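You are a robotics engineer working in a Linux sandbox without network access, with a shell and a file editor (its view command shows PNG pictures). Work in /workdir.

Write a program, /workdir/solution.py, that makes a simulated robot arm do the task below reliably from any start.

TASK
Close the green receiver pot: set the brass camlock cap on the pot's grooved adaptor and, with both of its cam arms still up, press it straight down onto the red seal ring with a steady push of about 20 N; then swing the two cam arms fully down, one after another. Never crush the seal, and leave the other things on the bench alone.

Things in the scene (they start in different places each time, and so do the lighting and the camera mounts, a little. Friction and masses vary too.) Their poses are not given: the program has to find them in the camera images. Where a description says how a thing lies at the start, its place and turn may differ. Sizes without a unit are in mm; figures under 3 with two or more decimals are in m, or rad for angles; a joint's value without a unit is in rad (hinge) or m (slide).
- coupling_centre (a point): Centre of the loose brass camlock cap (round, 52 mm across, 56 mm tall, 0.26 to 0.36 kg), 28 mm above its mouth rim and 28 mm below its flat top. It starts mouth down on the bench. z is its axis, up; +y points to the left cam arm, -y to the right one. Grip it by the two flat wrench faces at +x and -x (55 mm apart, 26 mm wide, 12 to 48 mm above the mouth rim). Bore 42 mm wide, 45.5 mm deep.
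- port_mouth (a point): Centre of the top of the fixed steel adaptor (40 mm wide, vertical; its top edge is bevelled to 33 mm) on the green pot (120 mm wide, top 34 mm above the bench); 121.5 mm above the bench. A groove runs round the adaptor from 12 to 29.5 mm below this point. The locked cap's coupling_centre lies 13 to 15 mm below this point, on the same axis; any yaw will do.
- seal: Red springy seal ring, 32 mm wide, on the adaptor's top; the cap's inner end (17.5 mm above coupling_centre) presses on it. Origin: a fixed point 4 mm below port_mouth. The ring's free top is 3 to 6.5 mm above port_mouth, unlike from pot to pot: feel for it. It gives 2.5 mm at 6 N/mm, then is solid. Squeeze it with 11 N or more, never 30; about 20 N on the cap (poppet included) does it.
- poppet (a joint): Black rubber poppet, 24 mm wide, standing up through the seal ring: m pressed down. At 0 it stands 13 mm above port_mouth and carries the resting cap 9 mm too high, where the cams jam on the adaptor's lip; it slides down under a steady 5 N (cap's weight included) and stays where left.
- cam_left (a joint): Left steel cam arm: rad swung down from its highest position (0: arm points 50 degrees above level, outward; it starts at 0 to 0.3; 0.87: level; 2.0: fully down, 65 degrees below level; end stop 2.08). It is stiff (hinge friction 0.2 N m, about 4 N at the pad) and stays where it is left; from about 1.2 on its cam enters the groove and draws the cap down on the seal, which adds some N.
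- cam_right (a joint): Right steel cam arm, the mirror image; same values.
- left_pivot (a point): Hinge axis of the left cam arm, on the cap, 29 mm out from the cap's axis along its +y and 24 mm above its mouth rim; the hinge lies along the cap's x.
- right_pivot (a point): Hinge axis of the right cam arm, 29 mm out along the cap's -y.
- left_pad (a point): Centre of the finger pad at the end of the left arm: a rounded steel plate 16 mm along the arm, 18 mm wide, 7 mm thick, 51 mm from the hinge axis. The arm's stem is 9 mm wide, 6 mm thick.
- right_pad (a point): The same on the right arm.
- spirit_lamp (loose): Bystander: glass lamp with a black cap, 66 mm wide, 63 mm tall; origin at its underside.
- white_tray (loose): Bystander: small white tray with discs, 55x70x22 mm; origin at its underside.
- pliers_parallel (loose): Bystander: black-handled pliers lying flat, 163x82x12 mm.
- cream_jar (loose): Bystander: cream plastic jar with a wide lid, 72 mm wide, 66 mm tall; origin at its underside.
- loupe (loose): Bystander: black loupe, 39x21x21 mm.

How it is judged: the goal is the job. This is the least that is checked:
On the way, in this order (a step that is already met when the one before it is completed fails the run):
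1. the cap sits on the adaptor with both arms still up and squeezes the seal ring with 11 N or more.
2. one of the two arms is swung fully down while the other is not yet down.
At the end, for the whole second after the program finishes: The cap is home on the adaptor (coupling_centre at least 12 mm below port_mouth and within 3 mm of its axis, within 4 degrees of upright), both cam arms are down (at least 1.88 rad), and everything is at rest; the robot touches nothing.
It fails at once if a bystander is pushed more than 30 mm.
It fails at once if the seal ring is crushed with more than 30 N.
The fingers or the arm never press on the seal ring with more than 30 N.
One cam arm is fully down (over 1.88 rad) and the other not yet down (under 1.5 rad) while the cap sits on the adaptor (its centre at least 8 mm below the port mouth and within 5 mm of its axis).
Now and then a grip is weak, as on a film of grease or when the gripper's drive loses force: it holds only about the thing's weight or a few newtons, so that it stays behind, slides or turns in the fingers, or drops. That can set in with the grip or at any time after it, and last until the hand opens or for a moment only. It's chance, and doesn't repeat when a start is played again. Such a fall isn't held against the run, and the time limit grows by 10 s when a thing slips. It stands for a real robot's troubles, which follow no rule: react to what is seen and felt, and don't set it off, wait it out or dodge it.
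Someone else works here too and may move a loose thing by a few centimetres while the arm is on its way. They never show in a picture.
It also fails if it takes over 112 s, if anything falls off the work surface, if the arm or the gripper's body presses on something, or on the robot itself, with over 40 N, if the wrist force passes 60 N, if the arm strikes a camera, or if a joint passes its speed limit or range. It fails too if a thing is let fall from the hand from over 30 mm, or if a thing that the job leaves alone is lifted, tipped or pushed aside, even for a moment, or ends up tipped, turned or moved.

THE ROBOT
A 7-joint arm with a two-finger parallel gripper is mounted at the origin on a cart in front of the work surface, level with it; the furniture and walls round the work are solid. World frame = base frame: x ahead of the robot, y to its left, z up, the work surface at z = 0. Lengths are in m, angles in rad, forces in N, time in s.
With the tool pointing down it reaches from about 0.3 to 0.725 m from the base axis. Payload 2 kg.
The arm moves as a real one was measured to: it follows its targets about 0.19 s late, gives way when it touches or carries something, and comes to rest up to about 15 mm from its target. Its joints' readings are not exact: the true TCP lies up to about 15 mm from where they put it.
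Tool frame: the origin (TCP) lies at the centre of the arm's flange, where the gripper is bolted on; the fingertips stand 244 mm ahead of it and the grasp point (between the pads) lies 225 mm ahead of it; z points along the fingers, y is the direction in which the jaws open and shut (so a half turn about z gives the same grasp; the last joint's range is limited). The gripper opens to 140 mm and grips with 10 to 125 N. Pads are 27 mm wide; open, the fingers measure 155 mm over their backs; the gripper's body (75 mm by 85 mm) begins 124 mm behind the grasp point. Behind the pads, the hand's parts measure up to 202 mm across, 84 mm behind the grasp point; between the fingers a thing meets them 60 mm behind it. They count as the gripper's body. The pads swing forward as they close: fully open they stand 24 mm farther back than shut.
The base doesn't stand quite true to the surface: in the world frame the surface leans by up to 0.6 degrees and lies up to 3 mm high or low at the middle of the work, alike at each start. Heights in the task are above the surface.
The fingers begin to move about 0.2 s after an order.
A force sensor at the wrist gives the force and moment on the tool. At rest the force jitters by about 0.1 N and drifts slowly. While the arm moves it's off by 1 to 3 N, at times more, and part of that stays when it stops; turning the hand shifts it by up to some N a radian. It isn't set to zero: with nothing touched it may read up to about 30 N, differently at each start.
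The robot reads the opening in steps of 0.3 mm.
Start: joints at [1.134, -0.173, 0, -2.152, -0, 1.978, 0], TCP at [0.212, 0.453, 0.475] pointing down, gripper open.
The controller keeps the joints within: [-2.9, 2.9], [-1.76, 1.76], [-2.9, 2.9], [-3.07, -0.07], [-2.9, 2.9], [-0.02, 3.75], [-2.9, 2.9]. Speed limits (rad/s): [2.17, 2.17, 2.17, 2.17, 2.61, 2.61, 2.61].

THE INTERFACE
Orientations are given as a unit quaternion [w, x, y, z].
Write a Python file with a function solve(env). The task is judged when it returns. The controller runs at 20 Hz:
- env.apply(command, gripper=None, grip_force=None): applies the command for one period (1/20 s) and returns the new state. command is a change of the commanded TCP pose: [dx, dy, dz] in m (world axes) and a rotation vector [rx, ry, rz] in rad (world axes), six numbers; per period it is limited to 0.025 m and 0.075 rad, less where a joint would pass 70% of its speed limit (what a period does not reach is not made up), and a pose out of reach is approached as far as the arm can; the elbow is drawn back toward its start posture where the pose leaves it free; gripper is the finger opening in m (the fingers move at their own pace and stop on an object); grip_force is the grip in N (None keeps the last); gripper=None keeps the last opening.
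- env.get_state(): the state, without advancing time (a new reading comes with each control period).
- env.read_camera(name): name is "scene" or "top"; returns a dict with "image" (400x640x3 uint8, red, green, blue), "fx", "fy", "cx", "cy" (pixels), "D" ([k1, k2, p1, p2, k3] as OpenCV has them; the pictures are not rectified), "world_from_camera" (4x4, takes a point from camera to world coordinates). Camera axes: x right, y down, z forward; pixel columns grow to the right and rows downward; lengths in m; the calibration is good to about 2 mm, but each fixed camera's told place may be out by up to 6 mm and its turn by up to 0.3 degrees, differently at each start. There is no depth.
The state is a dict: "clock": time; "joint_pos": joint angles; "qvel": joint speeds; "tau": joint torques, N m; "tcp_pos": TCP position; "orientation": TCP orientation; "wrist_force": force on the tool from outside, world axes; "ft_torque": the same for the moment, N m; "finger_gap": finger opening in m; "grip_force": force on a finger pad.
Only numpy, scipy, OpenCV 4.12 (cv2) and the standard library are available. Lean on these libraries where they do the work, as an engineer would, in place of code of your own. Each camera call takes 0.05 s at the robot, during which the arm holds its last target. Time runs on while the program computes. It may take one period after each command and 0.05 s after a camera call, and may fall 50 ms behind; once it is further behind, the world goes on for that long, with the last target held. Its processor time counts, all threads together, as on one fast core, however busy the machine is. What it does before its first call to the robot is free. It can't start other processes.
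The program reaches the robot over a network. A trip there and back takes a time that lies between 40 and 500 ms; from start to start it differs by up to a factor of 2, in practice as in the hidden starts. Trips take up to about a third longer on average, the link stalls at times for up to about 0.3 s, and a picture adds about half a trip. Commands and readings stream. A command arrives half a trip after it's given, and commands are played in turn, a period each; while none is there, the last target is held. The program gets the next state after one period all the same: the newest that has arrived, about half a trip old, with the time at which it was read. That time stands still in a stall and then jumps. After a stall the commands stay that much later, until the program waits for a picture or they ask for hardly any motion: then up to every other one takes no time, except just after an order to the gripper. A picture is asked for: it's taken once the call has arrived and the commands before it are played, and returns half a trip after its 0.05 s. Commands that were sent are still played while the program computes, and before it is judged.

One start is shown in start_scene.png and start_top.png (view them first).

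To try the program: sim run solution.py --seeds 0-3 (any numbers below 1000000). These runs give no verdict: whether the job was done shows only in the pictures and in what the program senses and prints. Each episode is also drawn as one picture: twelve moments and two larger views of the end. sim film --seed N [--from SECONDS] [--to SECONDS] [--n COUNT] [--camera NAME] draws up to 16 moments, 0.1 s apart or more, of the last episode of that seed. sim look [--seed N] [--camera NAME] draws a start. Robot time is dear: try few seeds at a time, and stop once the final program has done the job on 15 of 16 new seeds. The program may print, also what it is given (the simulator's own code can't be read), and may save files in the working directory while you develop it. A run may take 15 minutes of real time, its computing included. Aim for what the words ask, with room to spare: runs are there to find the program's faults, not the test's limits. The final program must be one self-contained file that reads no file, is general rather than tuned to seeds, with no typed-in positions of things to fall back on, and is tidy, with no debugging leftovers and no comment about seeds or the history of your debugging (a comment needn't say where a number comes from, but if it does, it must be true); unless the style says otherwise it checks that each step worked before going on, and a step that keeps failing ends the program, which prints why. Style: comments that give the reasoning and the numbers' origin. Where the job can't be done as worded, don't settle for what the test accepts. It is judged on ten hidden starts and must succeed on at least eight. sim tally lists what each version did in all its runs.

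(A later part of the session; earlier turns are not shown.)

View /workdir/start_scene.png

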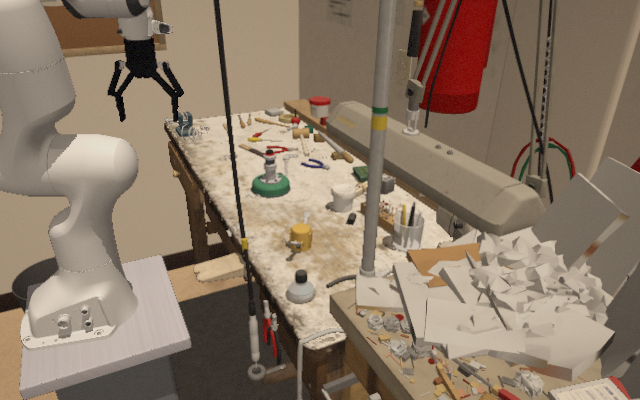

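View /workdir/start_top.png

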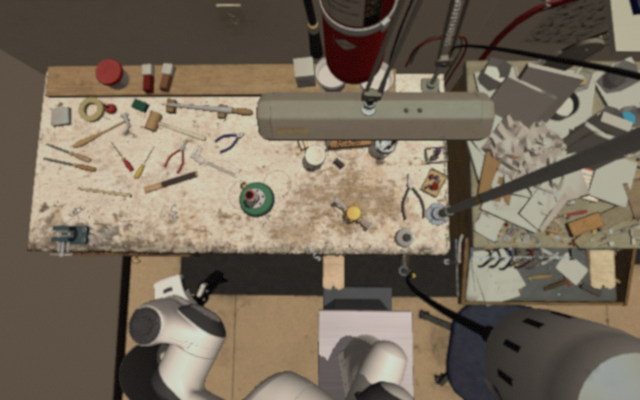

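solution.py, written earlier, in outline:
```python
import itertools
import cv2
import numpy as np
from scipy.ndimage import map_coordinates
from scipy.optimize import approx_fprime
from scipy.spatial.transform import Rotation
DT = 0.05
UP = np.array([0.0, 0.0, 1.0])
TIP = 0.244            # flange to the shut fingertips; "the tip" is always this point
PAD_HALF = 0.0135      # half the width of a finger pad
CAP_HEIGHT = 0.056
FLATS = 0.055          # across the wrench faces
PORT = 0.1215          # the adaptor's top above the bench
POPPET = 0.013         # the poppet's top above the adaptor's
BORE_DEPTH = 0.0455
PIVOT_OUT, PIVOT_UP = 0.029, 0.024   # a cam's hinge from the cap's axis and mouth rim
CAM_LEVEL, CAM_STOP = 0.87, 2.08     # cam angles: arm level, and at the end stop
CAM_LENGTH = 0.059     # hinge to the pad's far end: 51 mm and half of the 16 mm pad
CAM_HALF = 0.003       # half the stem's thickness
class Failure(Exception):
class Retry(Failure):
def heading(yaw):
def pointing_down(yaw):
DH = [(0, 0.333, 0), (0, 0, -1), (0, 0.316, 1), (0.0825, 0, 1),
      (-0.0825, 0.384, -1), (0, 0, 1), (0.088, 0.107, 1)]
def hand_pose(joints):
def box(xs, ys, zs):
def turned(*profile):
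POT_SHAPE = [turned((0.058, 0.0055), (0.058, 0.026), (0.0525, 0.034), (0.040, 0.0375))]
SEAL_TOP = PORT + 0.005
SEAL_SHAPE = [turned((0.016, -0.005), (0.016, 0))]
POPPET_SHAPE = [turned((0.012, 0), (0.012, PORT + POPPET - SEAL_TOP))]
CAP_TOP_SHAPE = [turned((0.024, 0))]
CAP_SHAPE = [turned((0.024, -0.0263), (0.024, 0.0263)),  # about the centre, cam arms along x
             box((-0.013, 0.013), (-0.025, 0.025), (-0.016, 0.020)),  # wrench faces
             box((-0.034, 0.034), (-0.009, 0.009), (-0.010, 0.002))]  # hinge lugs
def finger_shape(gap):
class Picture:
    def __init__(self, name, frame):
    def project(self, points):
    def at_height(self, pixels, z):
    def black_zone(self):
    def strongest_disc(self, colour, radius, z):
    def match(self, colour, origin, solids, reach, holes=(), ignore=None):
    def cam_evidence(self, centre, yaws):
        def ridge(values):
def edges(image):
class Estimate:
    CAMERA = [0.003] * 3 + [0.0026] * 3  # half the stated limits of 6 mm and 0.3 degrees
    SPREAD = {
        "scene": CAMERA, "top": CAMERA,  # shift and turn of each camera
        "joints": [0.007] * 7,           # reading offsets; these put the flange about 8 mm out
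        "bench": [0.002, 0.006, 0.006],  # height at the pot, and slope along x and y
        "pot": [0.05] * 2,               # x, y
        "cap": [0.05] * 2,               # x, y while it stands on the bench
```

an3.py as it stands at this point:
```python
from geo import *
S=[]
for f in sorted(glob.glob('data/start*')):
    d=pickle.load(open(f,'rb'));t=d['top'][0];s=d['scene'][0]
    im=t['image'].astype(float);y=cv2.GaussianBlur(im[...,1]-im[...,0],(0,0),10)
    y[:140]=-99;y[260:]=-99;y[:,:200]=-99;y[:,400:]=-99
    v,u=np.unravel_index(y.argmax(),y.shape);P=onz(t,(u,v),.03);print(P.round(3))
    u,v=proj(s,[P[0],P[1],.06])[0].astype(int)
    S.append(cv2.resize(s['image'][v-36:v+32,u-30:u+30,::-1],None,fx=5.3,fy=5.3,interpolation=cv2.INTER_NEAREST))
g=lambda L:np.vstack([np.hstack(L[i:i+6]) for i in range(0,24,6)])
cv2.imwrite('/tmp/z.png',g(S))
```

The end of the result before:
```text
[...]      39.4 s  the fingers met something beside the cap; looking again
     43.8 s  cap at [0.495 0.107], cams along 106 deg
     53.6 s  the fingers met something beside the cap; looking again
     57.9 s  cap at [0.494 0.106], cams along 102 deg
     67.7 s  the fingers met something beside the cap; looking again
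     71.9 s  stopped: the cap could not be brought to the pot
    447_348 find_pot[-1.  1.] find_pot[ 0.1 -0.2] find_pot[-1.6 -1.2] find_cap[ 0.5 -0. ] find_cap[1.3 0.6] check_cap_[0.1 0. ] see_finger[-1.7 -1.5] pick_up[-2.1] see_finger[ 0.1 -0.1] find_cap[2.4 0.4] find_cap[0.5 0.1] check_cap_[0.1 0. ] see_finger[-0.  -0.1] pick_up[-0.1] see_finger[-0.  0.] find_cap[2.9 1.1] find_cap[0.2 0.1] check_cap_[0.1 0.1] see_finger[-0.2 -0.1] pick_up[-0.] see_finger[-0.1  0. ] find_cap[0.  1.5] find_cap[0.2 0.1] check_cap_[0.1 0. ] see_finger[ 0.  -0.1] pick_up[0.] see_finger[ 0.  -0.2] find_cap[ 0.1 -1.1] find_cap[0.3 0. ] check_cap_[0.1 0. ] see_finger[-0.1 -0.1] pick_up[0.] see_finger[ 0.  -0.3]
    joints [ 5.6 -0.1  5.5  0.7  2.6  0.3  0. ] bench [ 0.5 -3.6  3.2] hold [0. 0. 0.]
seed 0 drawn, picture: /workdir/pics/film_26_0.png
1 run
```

```bash
cd /workdir; cat > lg.py <<'E'
import pickle,glob,sys,numpy as np
from solution import *
np.set_printoptions(precision=1,suppress=True,linewidth=220)
f=sorted(glob.glob('data/run_*%s*'%sys.argv[1]))[-1];log,pics,U=pickle.load(open(f,'rb'))
t0,t1,n=float(sys.argv[2]),float(sys.argv[3]),int(sys.argv[4]);e=Estimate()
for s in log[::n]:
    if t0<=s['clock']<=t1:
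        e.x=s['x'];p,R=e.hand(s['joint_pos']);ref=e.cap(0) if len(sys.argv)>5 else e.pot(0)
        print('%.2f'%s['clock'],s['where'][:32].ljust(32),(p-ref)*1e3,'lag',(s['target']-hand_pose(s['joint_pos'])[0])*1e3,'F',s['wrist_force']-s['zero'][:3],'M',(s['ft_torque']-s['zero'][3:])*100,'tilt',R[:2,2]*1e3,'%.1f %.0f'%(s['finger_gap']*1e3,s['grip_force']))
E
python3 lg.py '' 3 12 3 cap; sim film --seed 0 --from 7 --to 12 --n 8
```

```text
3.12 move<pick_up<run                 [ -2.8  -5.2 157.4] lag [  3.1   4.8 -65.1] F [-2.3 -0.3  0.7] M [15.5 -3.8  3.2] tilt [ -2.  -10.7] 0.0 0
3.27 wait<rest<pick_up                [ -0.   -2.5 138.4] lag [  0.3   2.1 -50.4] F [-2.1 -0.4  1.5] M [20.6 -2.6  2.6] tilt [ 2.5 -9.5] 0.0 0
3.42 wait<rest<pick_up                [ -0.6  -2.6 111.1] lag [  0.9   2.3 -23.1] F [-3.4 -0.6  0. ] M [17.5 -2.9  2.9] tilt [ -0.6 -12.9] 0.0 0
3.58 wait<rest<pick_up                [-2.2 -4.3 91.4] lag [ 2.5  4.  -3.4] F [-2.6 -1.  -1.6] M [18.8 -2.6  3.5] tilt [ -8.5 -19.9] 0.0 0
3.73 rest<pick_up<run                 [-2.3 -5.  86.5] lag [2.6 4.7 1.5] F [-2.9 -0.6 -0.8] M [19.6 -5.6  2.4] tilt [-11.8 -22.3] 0.0 0
4.25 steer<lower<pick_up              [-3.8  1.5 88. ] lag [2.5 4.6 1. ] F [0.1 0.2 0.7] M [-0.2  1.4 -0.5] tilt [-10.  -17.2] 0.0 0
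4.40 steer<lower<pick_up              [-3.8  1.4 88. ] lag [ 3.1  4.4 -1.4] F [-0.1  0.2  0.6] M [-0.2  1.1 -0.1] tilt [-10.1 -17.1] 0.0 0
4.55 steer<lower<pick_up              [-3.7  1.5 88.1] lag [ 3.7  4.  -3.8] F [0.2 0.5 0.5] M [0.3 3.1 0.4] tilt [ -9.7 -17. ] 0.0 0
4.70 steer<lower<pick_up              [-2.6  1.8 88.2] lag [ 3.3  3.4 -6.4] F [-0.3  0.1  0.8] M [ 0.3  3.4 -0.1] tilt [ -7.1 -14.8] 0.0 0
4.84 steer<lower<pick_up              [-1.4  1.8 88.4] lag [ 2.4  3.1 -8.9] F [0.  0.2 0.8] M [-1.8  2.7  0.4] tilt [ -4.2 -11.1] 0.0 0
4.99 steer<lower<pick_up              [-0.5  1.4 87.2] lag [  1.7   3.1 -10.2] F [ 0.4 -0.   0.7] M [-2.3  4.2  0.5] tilt [-1.6 -7.2] 0.0 0
5.14 steer<lower<pick_up              [-0.   1.  84.8] lag [  1.4   3.3 -10.1] F [-0.7 -0.3 -0.3] M [-5.1  3.7  0. ] tilt [-0.3 -4.3] 0.0 0
5.29 steer<lower<pick_up              [ 0.2  0.7 82.1] lag [ 1.2  3.5 -9.8] F [ 0.2 -0.3  0.7] M [-4.5  5.  -0.1] tilt [ 0.2 -2.3] 0.0 0
5.45 steer<lower<pick_up              [ 0.3  0.4 79.4] lag [ 1.   3.6 -9.5] F [-0.1 -0.   0.9] M [-5.1  4.4  0.6] tilt [ 0.4 -0.8] 0.0 0
5.60 steer<lower<pick_up              [ 0.4  0.2 77. ] lag [ 0.9  3.7 -9.5] F [-0.2 -0.   0.8] M [-4.6  4.8  0.8] tilt [0.4 0.1] 0.0 0
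5.75 steer<lower<pick_up              [ 0.4  0.1 74.6] lag [ 0.9  3.8 -9.6] F [ 0.4 -0.3  0.8] M [-5.   3.8  0.2] tilt [0.4 0.6] 0.0 0
5.90 steer<lower<pick_up              [ 0.4  0.  72.2] lag [ 0.8  3.8 -9.6] F [ 0.2 -0.4  1. ] M [-5.8  3.3  0.6] tilt [0.4 0.9] 0.0 0
6.05 steer<lower<pick_up              [ 0.4 -0.  69.8] lag [ 0.8  3.9 -9.6] F [0.1 0.2 0.8] M [-4.3  4.3  0.2] tilt [0.3 0.9] 0.0 0
6.20 steer<lower<pick_up              [ 0.3 -0.1 67.4] lag [ 0.8  3.9 -9.5] F [0.2 0.2 0.8] M [-5.3  3.8 -0.1] tilt [0.2 0.8] 0.0 0
6.35 steer<lower<pick_up              [ 0.3 -0.1 65. ] lag [ 0.8  3.9 -9.5] F [0.1 0.3 1. ] M [-4.3  3.4  0.3] tilt [0.1 0.7] 0.0 0
6.50 steer<lower<pick_up              [ 0.3 -0.1 62.6] lag [ 0.8  3.9 -9.5] F [-0.3  0.2  0.6] M [-4.9  4.5  0.2] tilt [0.  0.5] 0.0 0
6.65 steer<lower<pick_up              [ 0.3 -0.1 60.3] lag [ 0.8  3.9 -9.6] F [0.3 0.1 0.6] M [-5.   3.8 -0.3] tilt [-0.   0.5] 0.0 0
6.79 steer<lower<pick_up              [ 0.4 -0.  58.2] lag [ 0.7  3.8 -9.9] F [-2.  -0.4  9.6] M [-33.8  88.2   0.1] tilt [0.3 0.6] -0.0 5
6.95 wait<rest<lower                  [ 0.4  0.  58.2] lag [  0.6   3.8 -10.7] F [-1.8  0.1  5.8] M [-20.9  57.1  -0.5] tilt [0.3 1.3] -0.0 2
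7.10 wait<rest<lower                  [ 0.5  0.  58.2] lag [  0.6   3.8 -10.7] F [-2.2 -0.   7.4] M [-29.7  73.9  -1.3] tilt [0.2 1.9] -0.0 3
7.24 wait<rest<lower                  [ 0.5  0.  58.1] lag [  0.6   3.8 -10.7] F [-2.3 -0.2  8.6] M [-34.9  86.6  -0.1] tilt [0.1 2.4] -0.0 4
7.77 move<pick_up<run                 [ 1.7  3.1 56. ] lag [ 0.3  2.9 -8. ] F [-2.6 -0.5 10. ] M [-42.2  97.5  -0.2] tilt [-1.2  4. ] -0.0 5
7.91 move<pick_up<run                 [ 1.7  3.  56. ] lag [-0.6 -0.3  2.6] F [-2.7 -0.6  9.9] M [-41.9  97.6  -0.7] tilt [-1.2  4. ] -0.0 5
8.07 move<pick_up<run                 [ 1.8  3.  56.1] lag [-1.5 -3.  11.2] F [-2.4  0.   7.9] M [-26.5  87.    0. ] tilt [-1.1  4.2] -0.0 4
8.22 wait<pick_up<run                 [ 1.9  2.8 56.3] lag [-1.7 -3.  11.7] F [-0.6  1.2  1.3] M [14.4 17.7 -0.8] tilt [-0.7  4.7] -0.0 0
8.37 fingers<pick_up<run              [ 3.4  0.6 58.1] lag [-3.1 -0.8  9.9] F [-0.2 -0.7  0.3] M [-6.7  5.8  0.2] tilt [2.5 5.9] -0.0 0
8.51 fingers<pick_up<run              [ 5.8 -1.3 61.9] lag [-5.6  1.2  6.1] F [0.2 0.9 0.8] M [-8.8  5.2  0.4] tilt [9.5 8.2] -0.0 0
8.67 fingers<pick_up<run              [ 7.  -1.3 64. ] lag [-6.7  1.2  4. ] F [ 0.  -0.3  0.5] M [-9.1  8.9  1.1] tilt [13.4  9.8] -0.0 0
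8.82 fingers<pick_up<run              [ 6.9 -0.7 64.1] lag [-6.6  0.5  3.9] F [-0.   0.4  0.2] M [-7.9  8.4  1.9] tilt [13.4 10.2] 20.2 0
8.97 fingers<pick_up<run              [ 6.8 -0.4 64.1] lag [-6.6  0.3  3.9] F [-0.1  0.   0.9] M [-7.1  9.3  0.2] tilt [13.4 10.6] 57.8 0
9.12 steer<lower<pick_up              [ 6.8 -0.4 64.1] lag [-7.   0.3  2.5] F [ 0.  -0.   0.5] M [-8.4  7.4  0.6] tilt [13.3 10.9] 75.8 0
9.27 steer<lower<pick_up              [ 6.8 -0.4 64.1] lag [-8.2  0.3 -2. ] F [0.2 0.1 0.8] M [-8.6  9.2  1. ] tilt [13.2 11.1] 75.8 0
9.42 steer<lower<pick_up              [ 6.8 -0.3 64. ] lag [-9.4  0.3 -6.5] F [0.1 0.1 0.6] M [-9.5  8.1  0.4] tilt [13.1 11.4] 75.8 0
9.57 steer<lower<pick_up              [ 5.5 -0.1 63.2] lag [-8.9  0.2 -8.7] F [ 0.4 -0.2  0.9] M [-8.5  5.7  1.4] tilt [11.  11.3] 75.8 0
9.72 steer<lower<pick_up              [ 2.3 -0.1 60.9] lag [ -6.5   0.1 -10.9] F [-0.5 -0.3  0.3] M [-9.1  7.7  0.8] tilt [ 5.6 10.4] 75.8 0
9.87 steer<lower<pick_up              [-0.7 -0.2 58.8] lag [ -3.7   0.1 -13.3] F [-0.1 -0.   0.7] M [-8.   5.6  0.5] tilt [0.5 9.5] 75.8 0
10.02 steer<lower<pick_up              [-3.2 -0.2 56.5] lag [ -1.    0.2 -15.5] F [-0.5  0.3  0.4] M [-9.2  4.6 -0. ] tilt [-4.6  8.6] 75.8 0
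10.17 steer<lower<pick_up              [-5.3 -0.3 53.2] lag [  1.9   0.3 -16.7] F [-0.1  1.   0.8] M [-8.   1.2 -0.2] tilt [-10.6   7.2] 75.8 0
10.32 steer<lower<pick_up              [-5.4  0.  49.2] lag [  3.    0.1 -17.2] F [ 0.2 -0.5  0.9] M [-7.3  0.4  0.2] tilt [-11.3   6.7] 76.2 0
10.47 steer<lower<pick_up              [-5.4  0.2 44.5] lag [  4.   -0.1 -16.9] F [-1.3  0.4  8.1] M [2.4 8.7 3.3] tilt [-11.9   6.1] 76.2 5
10.62 wait<rest<lower                  [-3.1  0.8 44.1] lag [  2.   -0.7 -18.1] F [-0.8 -0.2  5.5] M [-6.6 24.8  0.7] tilt [-5.7  7.5] 76.2 3
10.77 wait<rest<lower                  [-1.   1.5 43.5] lag [ -0.2  -1.5 -17.5] F [-1.5 -0.   7.7] M [ 6.1 22.   2.3] tilt [0.2 8.7] 76.2 4
10.92 wait<rest<lower                  [ 2.4  2.9 42.6] lag [ -3.5  -2.7 -16.6] F [0.4 0.4 7.9] M [24.  -5.4  1.6] tilt [ 9.4 10.6] 76.2 4
11.06 rest<lower<pick_up               [ 4.2  3.7 42. ] lag [ -5.4  -3.6 -16. ] F [0.4 0.5 7.6] M [ 22.9 -11.9   2.8] tilt [14.5 11.7] 76.2 3
11.22 rest<lower<pick_up               [ 4.7  3.9 41.8] lag [ -5.9  -3.7 -15.8] F [-0.2  0.8  6.8] M [ 26.  -16.1   2.4] tilt [15.8 12.1] 76.2 3
11.37 steer<lower<put_down             [ 4.7  3.9 41.8] lag [ -5.9  -3.7 -18.8] F [-0.4 -0.  -0. ] M [ 0.4 -0.6 -0.1] tilt [15.8 12.3] 76.2 3
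11.52 steer<lower<put_down             [ 4.7  3.9 41.8] lag [ -5.9  -3.7 -21.8] F [-0.2 -0.  -0. ] M [-0.4 -1.3  1.5] tilt [15.8 12.5] 76.2 3
11.67 steer<lower<put_down             [ 4.9  4.  41.7] lag [ -6.1  -3.8 -24.7] F [-0.2 -0.3  1. ] M [ 3.7 -9.7 -0.1] tilt [16.3 12.7] 76.2 4
11.82 steer<lower<put_down             [ 6.1  4.6 41.1] lag [ -7.4  -4.5 -27.1] F [ 0.5 -0.1  1.9] M [ 11.8 -25.9   0.5] tilt [19.5 13.4] 76.2 4
11.97 steer<lower<put_down             [ 7.9  5.4 40.3] lag [ -9.5  -5.4 -29.2] F [1.6 0.4 2.5] M [ 22.2 -54.9  -1.3] tilt [24.3 14.4] 76.2 4
picture: /workdir/pics/part_0_0.png
```

View /workdir/pics/part_0_0.png

```bash
cd /workdir; cat > pv.py <<'E'
import pickle,glob,sys,numpy as np
from solution import *
f=sorted(glob.glob('data/run_*%s*'%sys.argv[1]))[-1];log,pics,U=pickle.load(open(f,'rb'))
e=Estimate();o=[]
for n,c,st,x in pics[2:]:
    if n!='scene': continue
    e.x=x;p=Picture(n,c);tip,R=e.hand(st['joint_pos']);u=p.project(e.apparent(p,tip))[0]
    c0=np.maximum(u.astype(int)-[45,40],0);k=5
    im=cv2.resize(c['image'][c0[1]:c0[1]+90,c0[0]:c0[0]+90,::-1],None,fx=k,fy=k,interpolation=cv2.INTER_CUBIC)
    for s in finger_shape(st['finger_gap']): cv2.polylines(im,[cv2.convexHull(np.int32((p.project(e.apparent(p,tip)+s@R.T)-c0+.5)*k))],1,(0,0,255))
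    cv2.putText(im,'%.1f'%st['clock'],(5,20),0,.7,(255,0,0),2);o.append(im)
o=o[:12];o+=[o[0]*0]*(-len(o)%4)
cv2.imwrite('/tmp/z.png',np.vstack([np.hstack(o[i:i+4]) for i in range(0,len(o),4)]))
E
python3 pv.py ''
```

View /tmp/z.png

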